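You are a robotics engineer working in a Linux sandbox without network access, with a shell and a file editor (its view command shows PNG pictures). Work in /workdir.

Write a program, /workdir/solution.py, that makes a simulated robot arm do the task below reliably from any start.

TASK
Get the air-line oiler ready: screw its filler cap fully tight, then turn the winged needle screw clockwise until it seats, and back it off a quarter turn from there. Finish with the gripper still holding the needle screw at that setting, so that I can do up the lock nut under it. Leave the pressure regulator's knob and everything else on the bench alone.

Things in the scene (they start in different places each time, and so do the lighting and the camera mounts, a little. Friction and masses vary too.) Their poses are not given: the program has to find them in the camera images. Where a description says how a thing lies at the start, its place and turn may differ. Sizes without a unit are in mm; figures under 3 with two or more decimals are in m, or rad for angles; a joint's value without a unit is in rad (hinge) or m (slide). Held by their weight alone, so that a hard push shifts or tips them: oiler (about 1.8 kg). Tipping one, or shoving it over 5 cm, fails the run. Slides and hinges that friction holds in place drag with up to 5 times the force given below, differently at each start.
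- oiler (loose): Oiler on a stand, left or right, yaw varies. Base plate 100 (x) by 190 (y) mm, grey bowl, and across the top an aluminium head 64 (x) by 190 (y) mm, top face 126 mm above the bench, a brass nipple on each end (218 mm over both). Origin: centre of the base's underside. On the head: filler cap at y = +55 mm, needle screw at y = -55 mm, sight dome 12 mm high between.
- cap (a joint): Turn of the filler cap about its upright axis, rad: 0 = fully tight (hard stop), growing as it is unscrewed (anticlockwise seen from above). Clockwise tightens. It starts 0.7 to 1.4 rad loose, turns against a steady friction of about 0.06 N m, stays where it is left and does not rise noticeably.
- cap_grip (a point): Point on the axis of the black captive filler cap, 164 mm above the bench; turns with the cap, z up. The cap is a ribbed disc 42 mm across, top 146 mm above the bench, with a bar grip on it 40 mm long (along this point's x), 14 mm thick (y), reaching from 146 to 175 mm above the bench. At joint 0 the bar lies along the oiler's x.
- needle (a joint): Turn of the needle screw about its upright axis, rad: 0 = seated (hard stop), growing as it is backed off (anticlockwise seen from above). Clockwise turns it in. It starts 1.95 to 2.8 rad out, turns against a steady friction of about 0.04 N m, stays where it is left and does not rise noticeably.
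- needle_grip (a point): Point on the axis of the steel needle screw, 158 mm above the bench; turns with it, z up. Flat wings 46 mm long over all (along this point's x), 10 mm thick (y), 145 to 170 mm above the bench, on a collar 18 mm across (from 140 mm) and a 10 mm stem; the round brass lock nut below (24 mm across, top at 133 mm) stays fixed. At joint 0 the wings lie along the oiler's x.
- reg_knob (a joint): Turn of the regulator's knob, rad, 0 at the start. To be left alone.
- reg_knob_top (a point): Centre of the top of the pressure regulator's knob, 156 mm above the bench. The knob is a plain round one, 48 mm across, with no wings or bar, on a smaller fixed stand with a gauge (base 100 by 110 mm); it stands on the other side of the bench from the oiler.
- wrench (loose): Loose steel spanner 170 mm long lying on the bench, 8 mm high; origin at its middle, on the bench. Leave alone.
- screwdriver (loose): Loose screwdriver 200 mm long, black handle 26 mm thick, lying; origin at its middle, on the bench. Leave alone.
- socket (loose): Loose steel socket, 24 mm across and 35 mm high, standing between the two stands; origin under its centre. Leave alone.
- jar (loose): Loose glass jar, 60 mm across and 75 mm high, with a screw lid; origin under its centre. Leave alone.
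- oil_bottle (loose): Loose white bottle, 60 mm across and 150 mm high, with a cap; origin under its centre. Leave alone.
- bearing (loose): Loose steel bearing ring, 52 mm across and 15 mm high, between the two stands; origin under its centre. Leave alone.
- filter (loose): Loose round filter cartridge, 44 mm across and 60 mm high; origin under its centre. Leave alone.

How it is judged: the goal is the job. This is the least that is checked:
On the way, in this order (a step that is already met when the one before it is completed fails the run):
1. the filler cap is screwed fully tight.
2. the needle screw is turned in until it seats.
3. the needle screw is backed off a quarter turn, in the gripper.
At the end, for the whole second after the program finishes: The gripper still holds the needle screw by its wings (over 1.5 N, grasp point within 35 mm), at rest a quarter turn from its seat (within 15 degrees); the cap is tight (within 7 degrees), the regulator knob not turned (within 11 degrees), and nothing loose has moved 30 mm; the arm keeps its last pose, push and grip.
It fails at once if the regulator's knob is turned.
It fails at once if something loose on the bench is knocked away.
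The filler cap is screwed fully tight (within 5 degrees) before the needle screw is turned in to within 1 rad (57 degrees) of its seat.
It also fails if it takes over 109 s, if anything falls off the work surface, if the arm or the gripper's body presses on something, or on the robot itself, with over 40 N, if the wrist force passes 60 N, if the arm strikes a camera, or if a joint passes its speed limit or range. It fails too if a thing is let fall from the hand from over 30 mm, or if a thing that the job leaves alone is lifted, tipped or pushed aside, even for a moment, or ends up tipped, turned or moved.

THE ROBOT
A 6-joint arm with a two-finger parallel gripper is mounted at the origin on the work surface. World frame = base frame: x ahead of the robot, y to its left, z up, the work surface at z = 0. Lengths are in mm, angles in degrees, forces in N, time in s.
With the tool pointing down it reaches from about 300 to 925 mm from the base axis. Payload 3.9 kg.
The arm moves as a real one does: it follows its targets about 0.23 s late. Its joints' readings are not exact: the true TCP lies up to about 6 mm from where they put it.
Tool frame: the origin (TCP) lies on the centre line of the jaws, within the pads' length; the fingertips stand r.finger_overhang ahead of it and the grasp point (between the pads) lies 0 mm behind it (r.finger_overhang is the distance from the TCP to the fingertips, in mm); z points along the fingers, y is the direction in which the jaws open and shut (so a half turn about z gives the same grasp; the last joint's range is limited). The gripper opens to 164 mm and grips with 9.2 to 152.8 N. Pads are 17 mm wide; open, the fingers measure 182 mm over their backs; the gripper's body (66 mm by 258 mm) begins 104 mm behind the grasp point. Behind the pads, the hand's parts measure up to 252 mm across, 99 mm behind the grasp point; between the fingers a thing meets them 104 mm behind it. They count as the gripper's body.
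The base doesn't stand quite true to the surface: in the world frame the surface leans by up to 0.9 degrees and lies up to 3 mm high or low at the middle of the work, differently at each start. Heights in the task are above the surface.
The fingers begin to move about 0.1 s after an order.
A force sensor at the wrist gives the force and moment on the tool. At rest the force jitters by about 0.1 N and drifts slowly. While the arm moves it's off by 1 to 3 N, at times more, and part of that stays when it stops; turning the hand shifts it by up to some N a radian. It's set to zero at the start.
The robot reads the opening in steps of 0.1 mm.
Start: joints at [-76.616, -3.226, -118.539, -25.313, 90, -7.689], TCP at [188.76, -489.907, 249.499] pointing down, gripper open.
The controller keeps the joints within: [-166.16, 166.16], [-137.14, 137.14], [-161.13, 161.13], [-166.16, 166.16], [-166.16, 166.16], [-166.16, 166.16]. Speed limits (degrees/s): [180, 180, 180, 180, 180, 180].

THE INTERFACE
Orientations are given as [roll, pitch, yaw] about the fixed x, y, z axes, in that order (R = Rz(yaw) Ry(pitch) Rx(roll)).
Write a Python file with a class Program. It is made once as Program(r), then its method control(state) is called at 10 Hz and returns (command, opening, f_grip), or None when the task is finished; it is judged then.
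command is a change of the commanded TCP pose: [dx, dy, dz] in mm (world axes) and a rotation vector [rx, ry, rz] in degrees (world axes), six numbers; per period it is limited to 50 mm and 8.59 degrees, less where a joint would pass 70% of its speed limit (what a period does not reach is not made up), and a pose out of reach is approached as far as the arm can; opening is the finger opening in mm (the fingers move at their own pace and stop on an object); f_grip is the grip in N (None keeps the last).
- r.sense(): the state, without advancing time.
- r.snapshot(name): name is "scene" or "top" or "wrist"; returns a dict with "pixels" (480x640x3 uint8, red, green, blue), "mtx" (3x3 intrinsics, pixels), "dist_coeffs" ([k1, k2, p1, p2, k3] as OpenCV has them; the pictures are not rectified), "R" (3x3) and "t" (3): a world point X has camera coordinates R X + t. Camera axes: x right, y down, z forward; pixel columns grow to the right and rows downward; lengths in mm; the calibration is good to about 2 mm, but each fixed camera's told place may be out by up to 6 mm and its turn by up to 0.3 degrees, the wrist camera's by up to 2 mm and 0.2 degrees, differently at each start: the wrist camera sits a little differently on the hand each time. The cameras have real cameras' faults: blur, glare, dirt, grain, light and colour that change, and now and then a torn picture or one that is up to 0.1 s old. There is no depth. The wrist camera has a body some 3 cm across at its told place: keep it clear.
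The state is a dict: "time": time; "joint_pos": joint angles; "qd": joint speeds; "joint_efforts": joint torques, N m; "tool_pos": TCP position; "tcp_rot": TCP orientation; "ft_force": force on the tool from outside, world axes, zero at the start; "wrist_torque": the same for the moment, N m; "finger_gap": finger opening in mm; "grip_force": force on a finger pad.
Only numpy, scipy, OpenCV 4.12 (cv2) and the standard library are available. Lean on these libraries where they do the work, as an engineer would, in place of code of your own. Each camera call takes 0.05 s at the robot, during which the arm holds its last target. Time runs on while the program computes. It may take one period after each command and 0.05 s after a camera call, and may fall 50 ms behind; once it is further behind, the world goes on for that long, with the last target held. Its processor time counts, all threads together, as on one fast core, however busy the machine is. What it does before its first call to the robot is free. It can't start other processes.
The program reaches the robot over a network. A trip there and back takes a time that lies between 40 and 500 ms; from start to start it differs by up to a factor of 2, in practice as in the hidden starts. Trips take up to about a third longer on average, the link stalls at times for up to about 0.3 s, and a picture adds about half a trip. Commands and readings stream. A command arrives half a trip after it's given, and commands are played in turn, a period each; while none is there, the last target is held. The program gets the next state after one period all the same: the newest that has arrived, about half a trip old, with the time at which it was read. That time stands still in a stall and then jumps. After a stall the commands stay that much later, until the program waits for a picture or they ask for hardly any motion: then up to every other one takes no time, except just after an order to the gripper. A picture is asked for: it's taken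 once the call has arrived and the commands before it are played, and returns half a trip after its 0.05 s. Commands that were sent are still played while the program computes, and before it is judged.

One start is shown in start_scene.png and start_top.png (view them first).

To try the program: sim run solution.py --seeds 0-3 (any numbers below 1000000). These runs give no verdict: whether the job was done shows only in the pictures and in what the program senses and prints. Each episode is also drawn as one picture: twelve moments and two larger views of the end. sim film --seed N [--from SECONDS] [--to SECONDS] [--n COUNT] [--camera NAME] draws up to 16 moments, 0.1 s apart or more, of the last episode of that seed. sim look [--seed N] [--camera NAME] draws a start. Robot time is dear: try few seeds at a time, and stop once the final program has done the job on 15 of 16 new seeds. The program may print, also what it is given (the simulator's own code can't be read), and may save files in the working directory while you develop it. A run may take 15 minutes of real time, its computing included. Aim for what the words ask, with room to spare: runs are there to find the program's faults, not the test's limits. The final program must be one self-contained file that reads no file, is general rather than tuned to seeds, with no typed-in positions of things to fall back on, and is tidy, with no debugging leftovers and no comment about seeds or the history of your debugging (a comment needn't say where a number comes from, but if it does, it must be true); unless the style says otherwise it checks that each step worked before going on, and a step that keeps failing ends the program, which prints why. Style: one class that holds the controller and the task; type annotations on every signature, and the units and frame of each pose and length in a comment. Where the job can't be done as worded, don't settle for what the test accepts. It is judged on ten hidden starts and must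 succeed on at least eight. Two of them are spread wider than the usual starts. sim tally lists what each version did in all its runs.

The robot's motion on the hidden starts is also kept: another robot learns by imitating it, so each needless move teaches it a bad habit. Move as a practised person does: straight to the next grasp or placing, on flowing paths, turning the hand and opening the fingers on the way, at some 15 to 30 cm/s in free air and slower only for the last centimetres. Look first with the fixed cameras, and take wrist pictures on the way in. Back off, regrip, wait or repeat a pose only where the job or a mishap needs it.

View /workdir/start_scene.png

View /workdir/start_top.png

```bash
cd /workdir; ls -la; sim --help; sim run --help; sim look --help; sim film --help; nproc; python3 -c "import numpy, scipy, cv2; print(numpy.__version__, scipy.__version__, cv2.__version__)"; python3 --version
```

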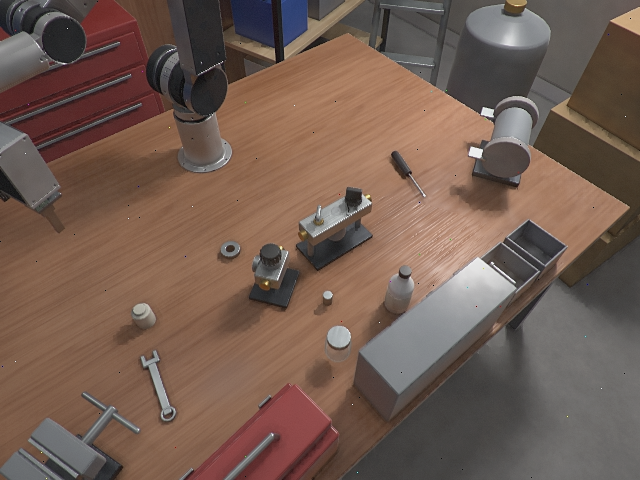

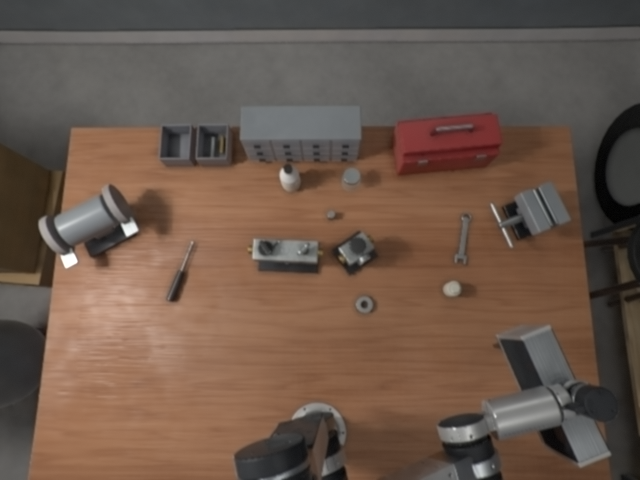

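```text
total 728
drwxr-xr-x  3 agent agent   4096 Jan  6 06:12 .
drwxr-xr-x 23 root  root    4096 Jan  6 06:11 ..
drwxr-xr-x  2 agent agent   4096 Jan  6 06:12 pics
-rw-r--r--  1 agent agent 439200 Jan  1  1970 start_scene.png
-rw-r--r--  1 agent agent 289739 Jan  1  1970 start_top.png
usage: sim [-h] {run,look,film,tally} ...

positional arguments:
  {run,look,film,tally}

options:
  -h, --help            show this help message and exit
usage: sim run [-h] [--seeds SEEDS] [--film] program

positional arguments:
  program

options:
  -h, --help     show this help message and exit
  --seeds SEEDS
  --film
usage: sim look [-h] [--seed SEED] [--camera CAMERA]

options:
  -h, --help       show this help message and exit
  --seed SEED
  --camera CAMERA
usage: sim film [-h] [--seed SEED] [--from START] [--to STOP] [--n N]
                [--camera CAMERA]

options:
  -h, --help       show this help message and exit
  --seed SEED
  --from START
  --to STOP
  --n N
  --camera CAMERA
4
2.3.5 1.16.1 4.12.0
Python 3.13.15
```

```bash
cd /workdir; for s in 0 1 2 3; do sim look --seed $s; done; sim look --seed 0 --camera wrist; ls -la pics . ; sim tally
```

```text
picture: /workdir/pics/look_1.png
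picture: /workdir/pics/look_2.png
picture: /workdir/pics/look_3.png
picture: /workdir/pics/look_4.png
picture: /workdir/pics/look_5.png
.:
total 728
drwxr-xr-x  3 agent agent   4096 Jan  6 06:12 .
drwxr-xr-x 23 root  root    4096 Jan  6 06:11 ..
drwxr-xr-x  2 agent agent   4096 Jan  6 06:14 pics
-rw-r--r--  1 agent agent 439200 Jan  1  1970 start_scene.png
-rw-r--r--  1 agent agent 289739 Jan  1  1970 start_top.png

pics:
total 2464
drwxr-xr-x 2 agent agent   4096 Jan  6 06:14 .
drwxr-xr-x 3 agent agent   4096 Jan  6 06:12 ..
-rw-r--r-- 1 agent agent 657404 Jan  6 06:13 look_1.png
-rw-r--r-- 1 agent agent 433268 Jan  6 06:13 look_2.png
-rw-r--r-- 1 agent agent 431145 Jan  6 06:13 look_3.png
-rw-r--r-- 1 agent agent 436049 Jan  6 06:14 look_4.png
-rw-r--r-- 1 agent agent 548086 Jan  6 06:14 look_5.png
no runs yet
```

View /workdir/pics/look_1.png

View /workdir/pics/look_2.png

View /workdir/pics/look_3.png

View /workdir/pics/look_4.png

View /workdir/pics/look_5.png

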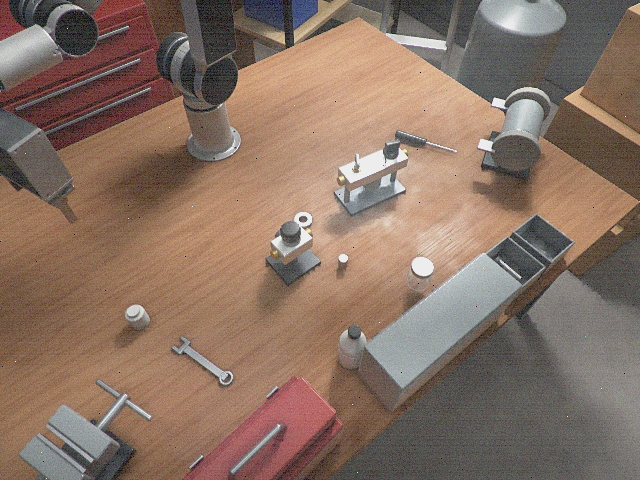

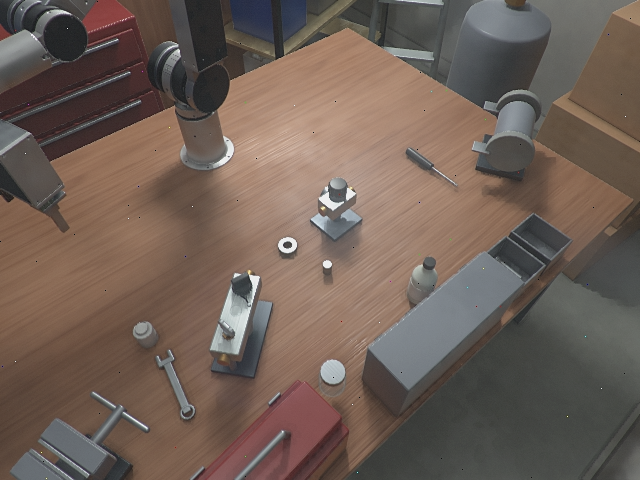

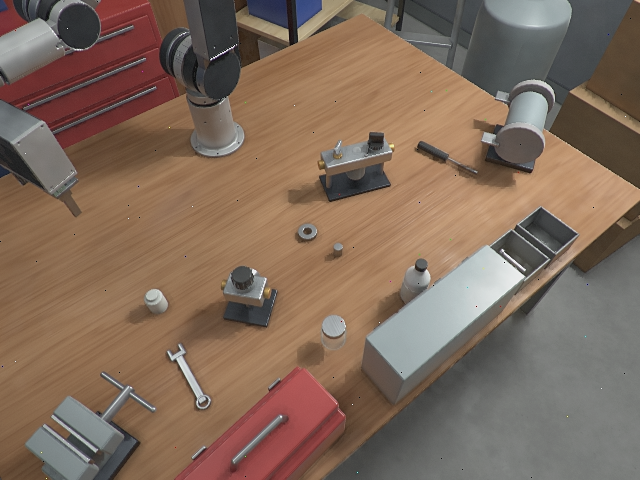

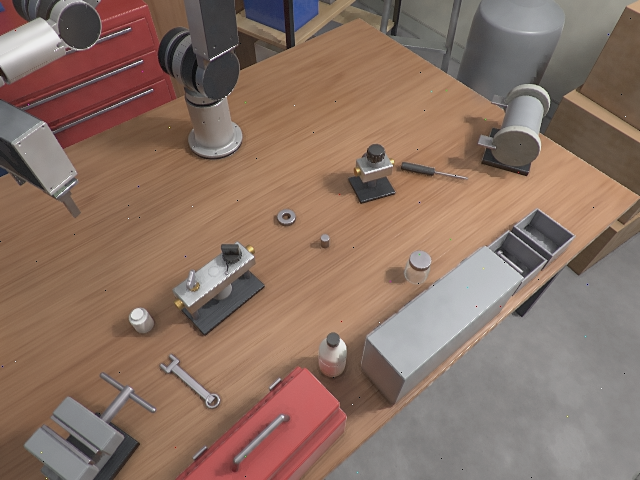

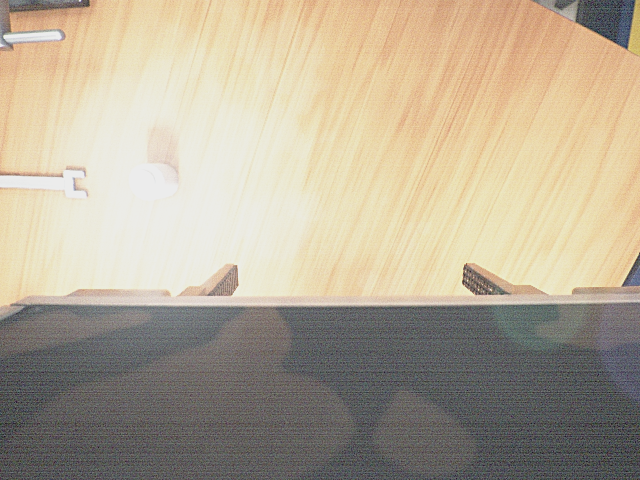

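```bash
mkdir -p /workdir/dev/data; cd /workdir; cat > dev/probe0.py <<'E'
import numpy as np, pickle, time, os
class Program:
    def __init__(self, r):
        self.r=r; self.n=0
        print([a for a in dir(r) if not a.startswith('_')], r.finger_overhang)
    def control(self, s):
        d={'state':s}
        print(s)
        for c in ('top','scene','wrist'):
            d[c]=self.r.snapshot(c); print(c, self.r.sense()['time'])
        for c in ('top','scene','wrist'):
            print(c,{k:np.round(v,4).tolist() for k,v in d[c].items() if k!='pixels'})
        print(os.getcwd())
        i=len([f for f in os.listdir('/workdir/dev/data') if f.startswith('p0_')])
        pickle.dump(d,open('/workdir/dev/data/p0_%d_%d.pkl'%(i,time.time()*1000%1e6),'wb'))
        return None
E
time sim run dev/probe0.py --seeds 0-1; ls dev/data
```

```text
seed 0: ran (2.41 s, 0.09 s of it while the program computed)
  peaks (forces smoothed over 0.04 s; joint_speed as a share of its limit): {'wrist_N': 0.05, 'joint_speed': 0.0}
  printed:
    ['PlanningError', 'finger_overhang', 'sense', 'snapshot'] 11.0
    {'time': 0.0, 'joint_pos': array([ -76.61728457,   -3.22251224, -118.53998773,  -25.28828527,
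             90.00036142,   -7.69283819]), 'qd': array([ 0.01909408, -0.05867546, -0.04704107, -0.06878952, -0.05139697,
           -0.0280823 ]), 'joint_efforts': array([-1.02052350e-01, -3.11023328e+01,  3.32868938e+01, -7.81902926e+00,
           -2.20250975e-02,  2.96378326e-03]), 'tool_pos': array([ 188.71788675, -489.77906993,  249.36554093]), 'tcp_rot': array([-1.79995734e+02,  2.88791355e-02, -6.89244454e+01]), 'ft_force': array([0., 0., 0.]), 'wrist_torque': array([-5.83304669e-05, -8.20728304e-04,  4.96467086e-04]), 'grip_force': 0.0, 'finger_gap': 164.04}
    top 0.3167
    scene 0.65
    wrist 0.975
    top {'mtx': [[439.7733, 0.0, 319.5], [0.0, 439.7733, 239.5], [0.0, 0.0, 1.0]], 'dist_coeffs': [-0.05, 0.06, 0.0, 0.0, 0.0], 'R': [[-0.0239, -0.9997, -0.0105], [-0.9793, 0.0256, -0.2008], [0.201, 0.0055, -0.9796]], 't': [-13.494, 586.3058, 1296.662]}
    scene {'mtx': [[459.1333, 0.0, 319.5], [0.0, 459.1333, 239.5], [0.0, 0.0, 1.0]], 'dist_coeffs': [-0.0, 0.0, 0.0, 0.0, 0.0], 'R': [[0.6203, 0.7843, 0.0084], [0.643, -0.5024, -0.5781], [-0.4492, 0.364, -0.8159]], 't': [-338.1218, -299.9711, 1475.6895]}
    wrist {'mtx': [[333.7333, 0.0, 319.5], [0.0, 338.4667, 239.5], [0.0, 0.0, 1.0]], 'dist_coeffs': [-0.0428, -0.001, 0.0, 0.0, 0.0], 'R': [[-0.9336, -0.3584, -0.0002], [-0.3499, 0.9112, 0.2174], [-0.0778, 0.203, -0.9761]], 't': [23.8686, 483.4492, 592.3307]}
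    /workdir
seed 1: ran (2.98 s)
  peaks (forces smoothed over 0.04 s; joint_speed as a share of its limit): {'wrist_N': 0.06, 'joint_speed': 0.0}
  printed:
    ['PlanningError', 'finger_overhang', 'sense', 'snapshot'] 11.0
    {'time': 0.0, 'joint_pos': array([ -76.61584062,   -3.22113121, -118.57571329,  -25.29027173,
             90.00053441,   -7.68822336]), 'qd': array([-0.0044841 , -0.02099141, -0.102432  , -0.05304188,  0.06018041,
            0.06927775]), 'joint_efforts': array([ 3.28076621e-01, -3.13568418e+01,  2.95074294e+01, -7.79266293e+00,
            2.84233089e-02,  7.08063586e-03]), 'tool_pos': array([ 188.66885695, -489.51254217,  249.0216446 ]), 'tcp_rot': array([-1.79990867e+02,  6.36607547e-02, -6.89276125e+01]), 'ft_force': array([0., 0., 0.]), 'wrist_torque': array([0.00951271, 0.00634144, 0.00358449]), 'grip_force': 0.0, 'finger_gap': 164.04}
    top 0.3833
    scene 0.975
    wrist 1.5333
    top {'mtx': [[439.7733, 0.0, 319.5], [0.0, 439.7733, 239.5], [0.0, 0.0, 1.0]], 'dist_coeffs': [-0.05, 0.06, 0.0, 0.0, 0.0], 'R': [[-0.0385, -0.9992, -0.0081], [-0.9798, 0.0393, -0.1958], [0.196, 0.0004, -0.9806]], 't': [11.1994, 582.9664, 1320.6971]}
    scene {'mtx': [[459.1333, 0.0, 319.5], [0.0, 459.1333, 239.5], [0.0, 0.0, 1.0]], 'dist_coeffs': [-0.0, 0.0, 0.0, 0.0, 0.0], 'R': [[0.6426, 0.7662, -0.002], [0.6082, -0.5117, -0.6069], [-0.466, 0.3888, -0.7948]], 't': [-359.3777, -278.6854, 1459.0798]}
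    wrist {'mtx': [[333.7333, 0.0, 319.5], [0.0, 338.4667, 239.5], [0.0, 0.0, 1.0]], 'dist_coeffs': [-0.0428, -0.001, 0.0, 0.0, 0.0], 'R': [[-0.9336, -0.3584, -0.0002], [-0.3498, 0.9111, 0.218], [-0.0779, 0.2036, -0.976]], 't': [23.9216, 483.0238, 592.2218]}
    /workdir
2 run
p0_0_110129.pkl
p0_1_110545.pkl

real	0m18.622s
user	0m0.031s
sys	0m0.012s
```

```bash
cd /workdir; cat > dev/a0.py <<'E'
import pickle,glob,numpy as np,cv2
from scipy.spatial.transform import Rotation as Ro
np.set_printoptions(precision=3,suppress=True)
rows=[]
for f in sorted(glob.glob('dev/data/p0_*')):
    d=pickle.load(open(f,'rb')); s=d['state']
    Rt=Ro.from_euler('xyz',s['tcp_rot'],degrees=True).as_matrix()
    for c in ('top','scene','wrist'):
        print(c,-d[c]['R'].T@d[c]['t'])
    w=d['wrist']; C=-w['R'].T@w['t']
    print(Rt);print('cam in tool',Rt.T@(C-s['tool_pos'])); print(Rt.T@w['R'].T)
    rows.append(np.hstack([d[c]['pixels'][:,:,::-1] for c in ('top','wrist')]))
cv2.imwrite('dev/v.png',np.vstack(rows))
E
python3 dev/a0.py; ls pics
```

View /workdir/dev/v.png

```text
top [ 312.787  -12.267 1409.337]
scene [1080.374 -434.567  989.785]
wrist [ 237.448 -552.075  472.697]
[[ 0.36  -0.933 -0.   ]
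 [-0.933 -0.36   0.001]
 [-0.001 -0.    -1.   ]]
cam in tool [  75.669  -23.058 -223.756]
[[-0.001 -0.976 -0.217]
 [ 1.    -0.001 -0.   ]
 [ 0.    -0.217  0.976]]
top [ 313.16   -35.584 1387.78 ]
scene [1065.53  -422.611 1033.448]
wrist [ 237.486 -552.212  473.087]
[[ 0.36  -0.933 -0.   ]
 [-0.933 -0.36   0.   ]
 [-0.001 -0.    -1.   ]]
cam in tool [  75.68   -23.072 -223.758]
[[-0.001 -0.976 -0.217]
 [ 1.    -0.001 -0.   ]
 [ 0.    -0.217  0.976]]
look_1.png
look_2.png
look_3.png
look_4.png
look_5.png
```

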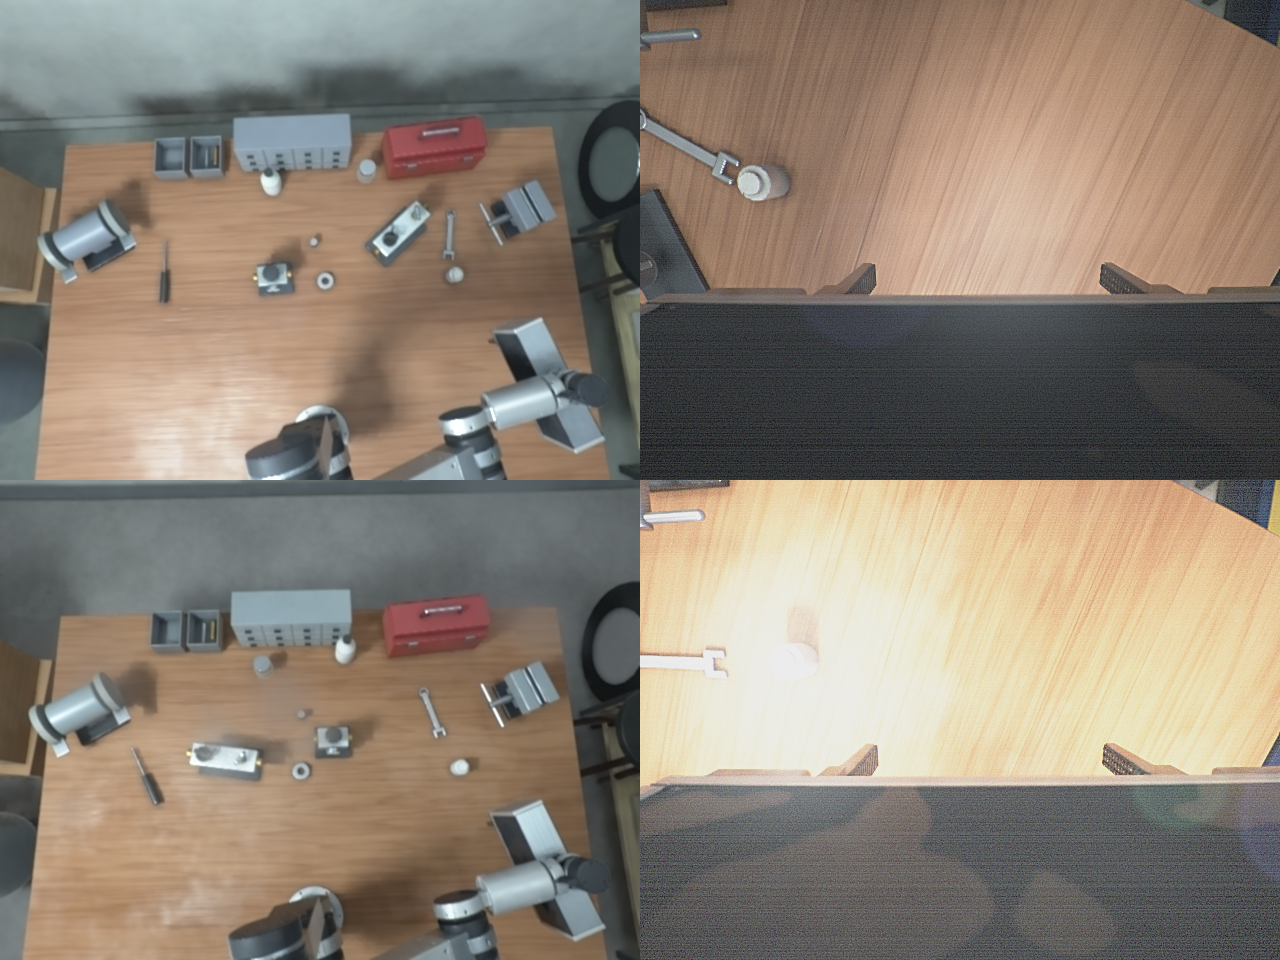

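```bash
cd /workdir; cat > dev/probe1.py <<'E'
import numpy as np, pickle, time, os
class Program:
    def __init__(self, r):
        self.r=r
    def control(self, s):
        d={'state':s}
        for c in ('top','scene'):
            d[c]=self.r.snapshot(c)
        n='/workdir/dev/data/p1_%d.pkl'%(np.abs(d['top']['t']*100).sum())
        print(n)
        pickle.dump(d,open(n,'wb'))
        return None
E
time sim run dev/probe1.py --seeds 2-15 | grep -E "seed|p1_" | tee dev/p1.log
cat > dev/a1.py <<'E'
import pickle,glob,numpy as np,cv2
fs=sorted(glob.glob('dev/data/p[01]_*'))
t=[];s=[]
for f in fs:
    d=pickle.load(open(f,'rb'))
    t.append(cv2.resize(d['top']['pixels'][160:340,150:470,::-1],None,fx=1.5,fy=1.5,interpolation=cv2.INTER_CUBIC))
    s.append(d['scene']['pixels'][100:420,110:470,::-1])
cv2.imwrite('dev/v.png',np.vstack([np.hstack(t[i:i+4]) for i in range(0,16,4)]))
cv2.imwrite('dev/v2.png',np.vstack([np.hstack(s[i:i+4]) for i in range(0,16,4)]))
E
python3 dev/a1.py
```

View /workdir/dev/v.png

View /workdir/dev/v2.png

```text
seed 2: ran (2.12 s)
    /workdir/dev/data/p1_193449.pkl
seed 3: ran (2.47 s, 0.07 s of it while the program computed)
    /workdir/dev/data/p1_190065.pkl
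seed 4: ran (2.11 s)
    /workdir/dev/data/p1_196365.pkl
seed 5: ran (2.57 s)
    /workdir/dev/data/p1_191634.pkl
seed 6: ran (1.92 s)
    /workdir/dev/data/p1_194830.pkl
seed 7: ran (2.14 s, 0.11 s of it while the program computed)
    /workdir/dev/data/p1_193346.pkl
seed 8: ran (2.1 s)
    /workdir/dev/data/p1_195178.pkl
seed 9: ran (2.07 s)
    /workdir/dev/data/p1_192156.pkl
seed 10: ran (1.95 s)
    /workdir/dev/data/p1_195714.pkl
seed 11: ran (2.23 s)
    /workdir/dev/data/p1_193580.pkl
seed 12: ran (2.19 s)
    /workdir/dev/data/p1_191489.pkl
seed 13: ran (2.28 s)
    /workdir/dev/data/p1_192424.pkl
seed 14: ran (1.99 s)
    /workdir/dev/data/p1_192077.pkl
seed 15: ran (2.21 s)
    /workdir/dev/data/p1_190135.pkl

real	0m52.097s
user	0m0.054s
sys	0m0.047s
```

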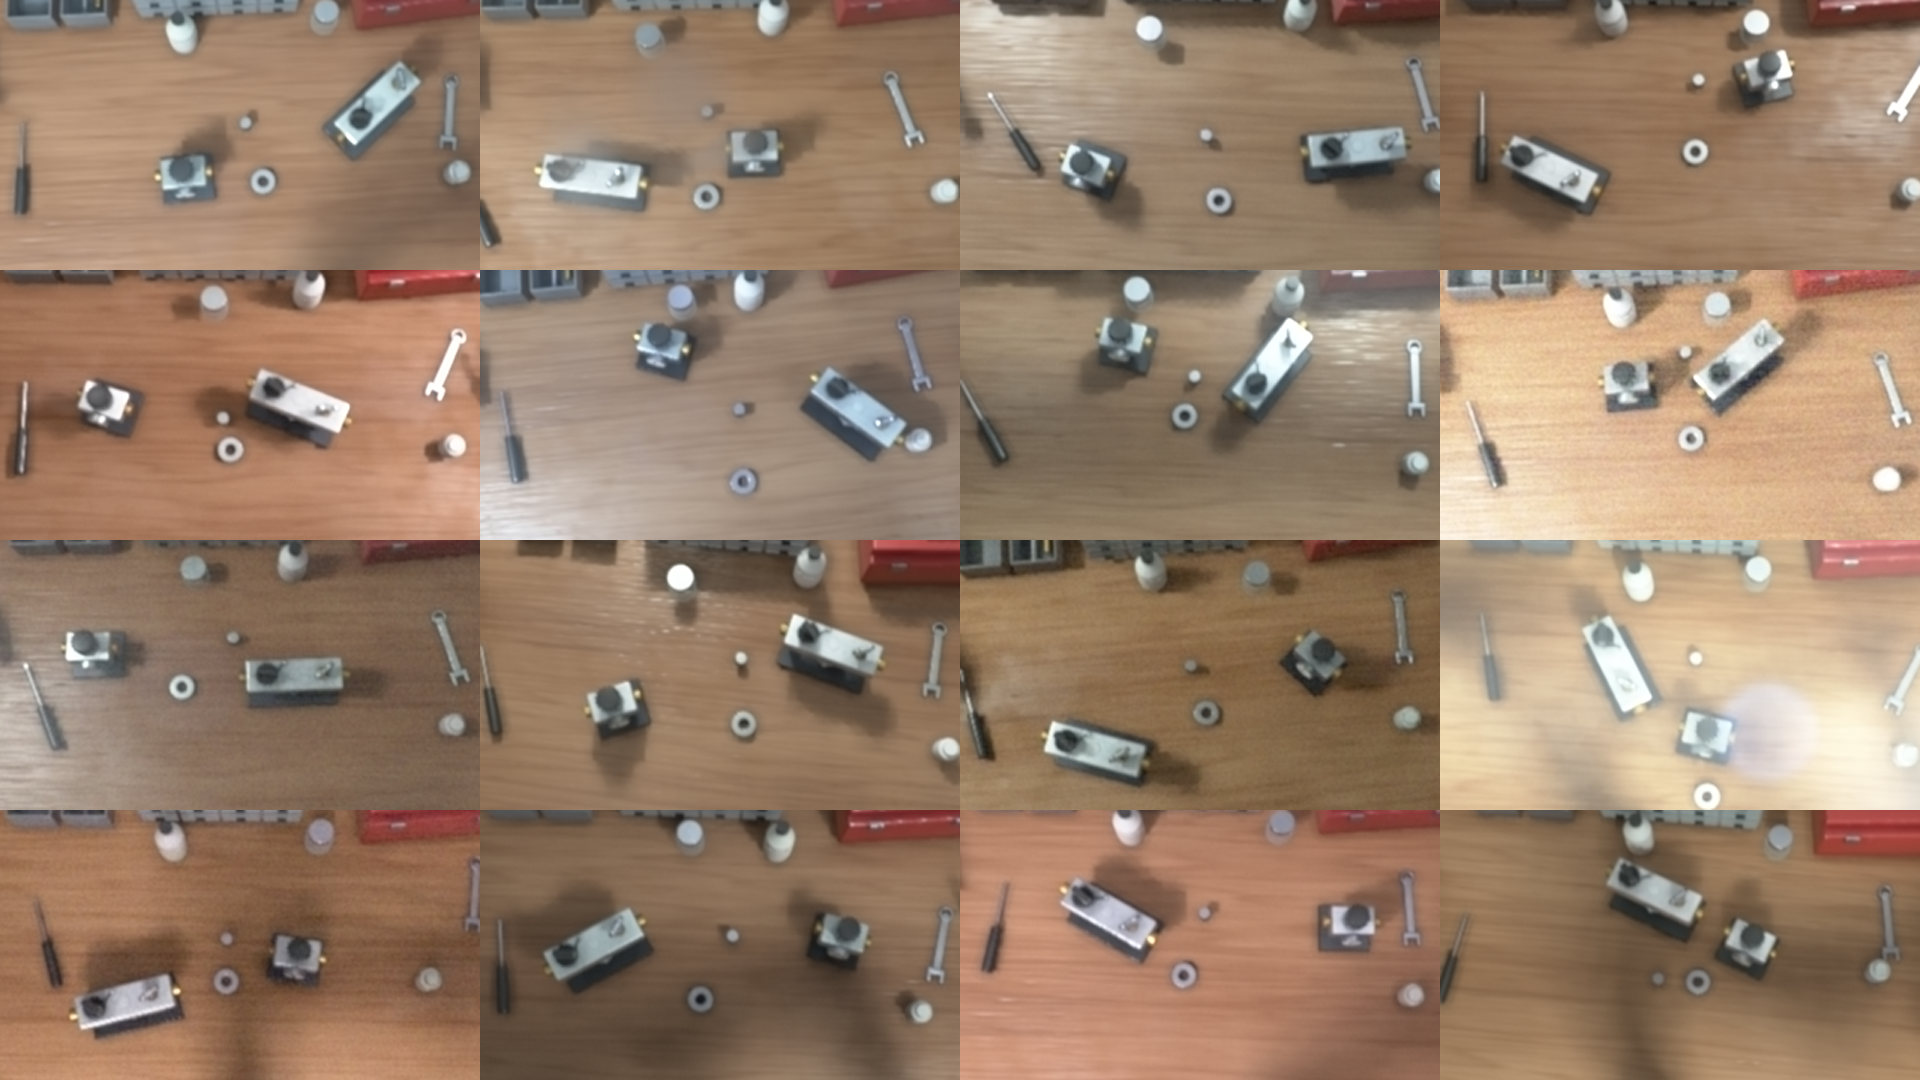

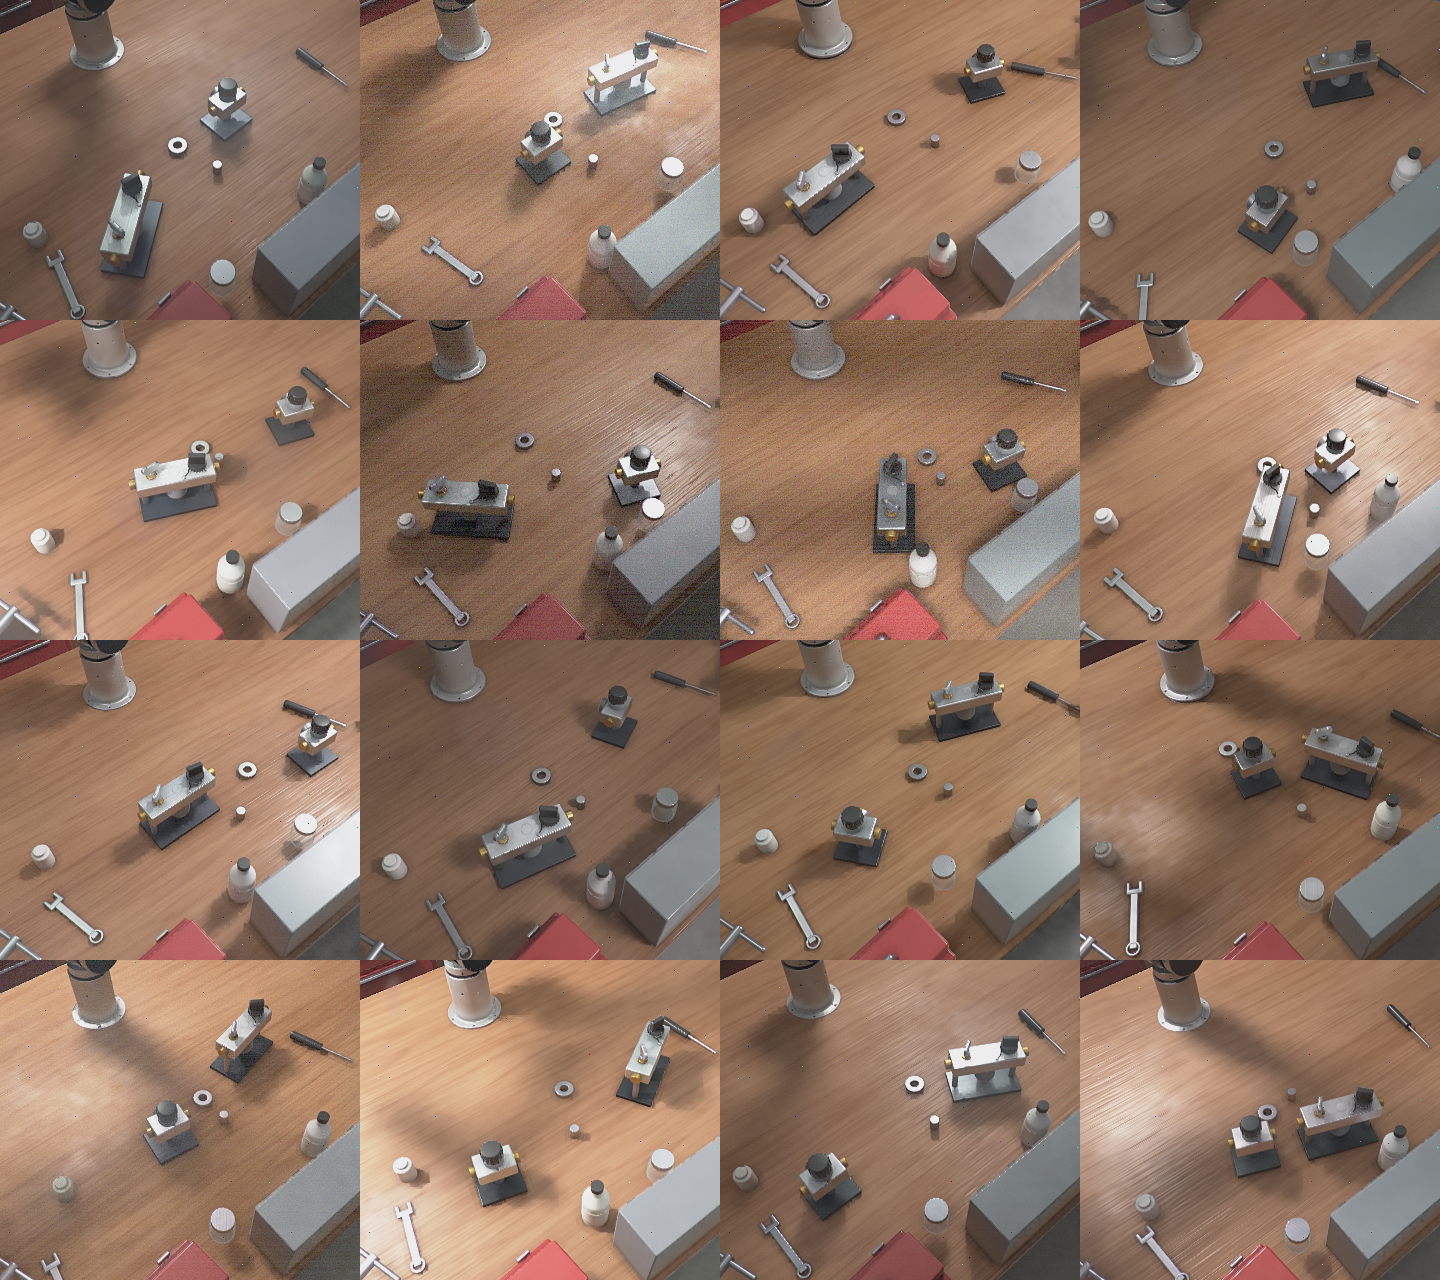

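```bash
cd /workdir; cat > dev/coarse.py <<'E'
import numpy as np, cv2
def project(shot,P):
    c=P@shot['R'].T+shot['t']; xy=c[...,:2]/c[...,2:]
    r2=(xy**2).sum(-1,keepdims=True); k=shot['dist_coeffs']
    xy=xy*(1+r2*(k[0]+r2*(k[1]+r2*k[4])))
    K=shot['mtx']; return xy*[K[0,0],K[1,1]]+K[:2,2]
STEP=4.
def cands(shot,n=4):
    xs=np.arange(200,950,STEP); ys=np.arange(-600,600,STEP)
    X,Y=np.meshgrid(xs,ys,indexing='ij')
    uv=project(shot,np.dstack([X,Y,np.full_like(X,126)])).astype(np.float32)
    im=cv2.remap(cv2.medianBlur(shot['pixels'],3),uv,None,cv2.INTER_LINEAR,borderMode=cv2.BORDER_REPLICATE).astype(np.float32)
    blue=np.log(im[...,2]+20); grey=blue-np.log(im[...,0]+20)
    g=np.arange(-30,31)*STEP; U,V=np.meshgrid(g,g,indexing='ij')
    best=np.full((len(xs)-60,len(ys)-60),-9.,np.float32); arg=np.zeros_like(best)
    def z(T,m):
        T=cv2.GaussianBlur(T.astype(np.float32),(0,0),.8); T=(T-T[m].mean())*m; return (T/np.linalg.norm(T)).astype(np.float32)
    for yaw in range(0,360,8):
        c,s=np.cos(np.radians(yaw)),np.sin(np.radians(yaw))
        u=c*U+s*V; v=-s*U+c*V
        head=(abs(u)<32)&(abs(v)<95); cap=np.hypot(u,v-55)<22; m=((abs(u)<52)&(abs(v)<115))
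        sc=0
        for F,T,w in((blue,head&~cap,1),(grey,head,.6)):
            mf=m.astype(np.float32); 
            a=cv2.matchTemplate(F,z(T,m),cv2.TM_CCORR)
            if yaw<180:
                s1=cv2.matchTemplate(F,mf,cv2.TM_CCORR); s2=cv2.matchTemplate(F*F,mf,cv2.TM_CCORR)
                cache[(yaw%180,w)]=0
            s1=cv2.matchTemplate(F,mf,cv2.TM_CCORR); s2=cv2.matchTemplate(F*F,mf,cv2.TM_CCORR)
            sc=sc+w*a/np.sqrt(np.maximum(s2-s1*s1/m.sum(),0)+m.sum()*.03**2)
        k=sc>best; best[k]=sc[k]; arg[k]=yaw
    out=[]
    for _ in range(n):
        i,j=np.unravel_index(best.argmax(),best.shape)
        out.append((xs[i+30],ys[j+30],arg[i,j],best[i,j]/1.6))
        best[max(0,i-15):i+16,max(0,j-15):j+16]=-9
    return np.array(out)
cache={}
if __name__=='__main__':
    import pickle,glob,time
    np.set_printoptions(precision=2,suppress=True,linewidth=200)
    cv2.setNumThreads(1)
    for f in sorted(glob.glob('dev/data/p[01]_*')):
        d=pickle.load(open(f,'rb')); t=time.time(); c=cands(d['top']); print(f[-12:],c[:3].ravel(),time.time()-t)
E
python3 dev/coarse.py
```

```text
0_110129.pkl [ 596.   -260.     40.      0.81  596.   -408.    256.      0.5   784.   -164.    256.      0.48] 0.3164694309234619
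1_110545.pkl [468.   252.   352.     0.76 512.   -20.   184.     0.48 460.   188.   176.     0.47] 0.36655545234680176
1_190065.pkl [ 504.   -284.      8.      0.82  516.   -348.    192.      0.57  620.   -420.    280.      0.49] 0.27858996391296387
1_190135.pkl [ 456.    284.    336.      0.84  432.    220.    160.      0.54  648.   -436.    248.      0.52] 0.28186655044555664
1_191489.pkl [ 548.   -112.    336.      0.82  524.   -176.    160.      0.55  604.   -396.     56.      0.52] 0.2803835868835449
1_191634.pkl [ 504.   -260.    320.      0.8   620.   -376.    288.      0.48  448.   -324.    136.      0.48] 0.27867627143859863
1_192077.pkl [ 608.   -136.     56.      0.7   828.    404.      0.      0.57  684.    140.     88.      0.5 ] 0.30210375785827637
1_192156.pkl [ 644.   -112.     40.      0.76  584.   -416.    272.      0.48  688.   -176.    216.      0.46] 0.29363536834716797
1_192424.pkl [ 540.    -92.      0.      0.81  540.   -156.    184.      0.57  608.   -408.    280.      0.49] 0.2796759605407715
1_193346.pkl [ 620.   -196.    344.      0.83  604.   -260.    168.      0.56  664.    148.     64.      0.47] 0.2791781425476074
1_193449.pkl [ 424.    224.    336.      0.79  696.   -124.     88.      0.51  624.   -416.    256.      0.51] 0.2773160934448242
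1_193580.pkl [548.   148.   304.     0.79 400.   -80.   336.     0.53 484.   112.   120.     0.49] 0.28991007804870605
1_194830.pkl [ 432.    220.     16.      0.82  444.    156.    192.      0.54  672.   -456.    272.      0.52] 0.27415943145751953
1_195178.pkl [ 536.    240.     32.      0.83  572.    176.    208.      0.53  576.   -440.    272.      0.5 ] 0.28436827659606934
1_195714.pkl [ 580.    184.    328.      0.79  620.   -432.    264.      0.53  548.    120.    152.      0.48] 0.29471516609191895
1_196365.pkl [ 648.     80.    336.      0.84  744.   -136.     40.      0.51  628.     16.    160.      0.5 ] 0.2948188781738281
```

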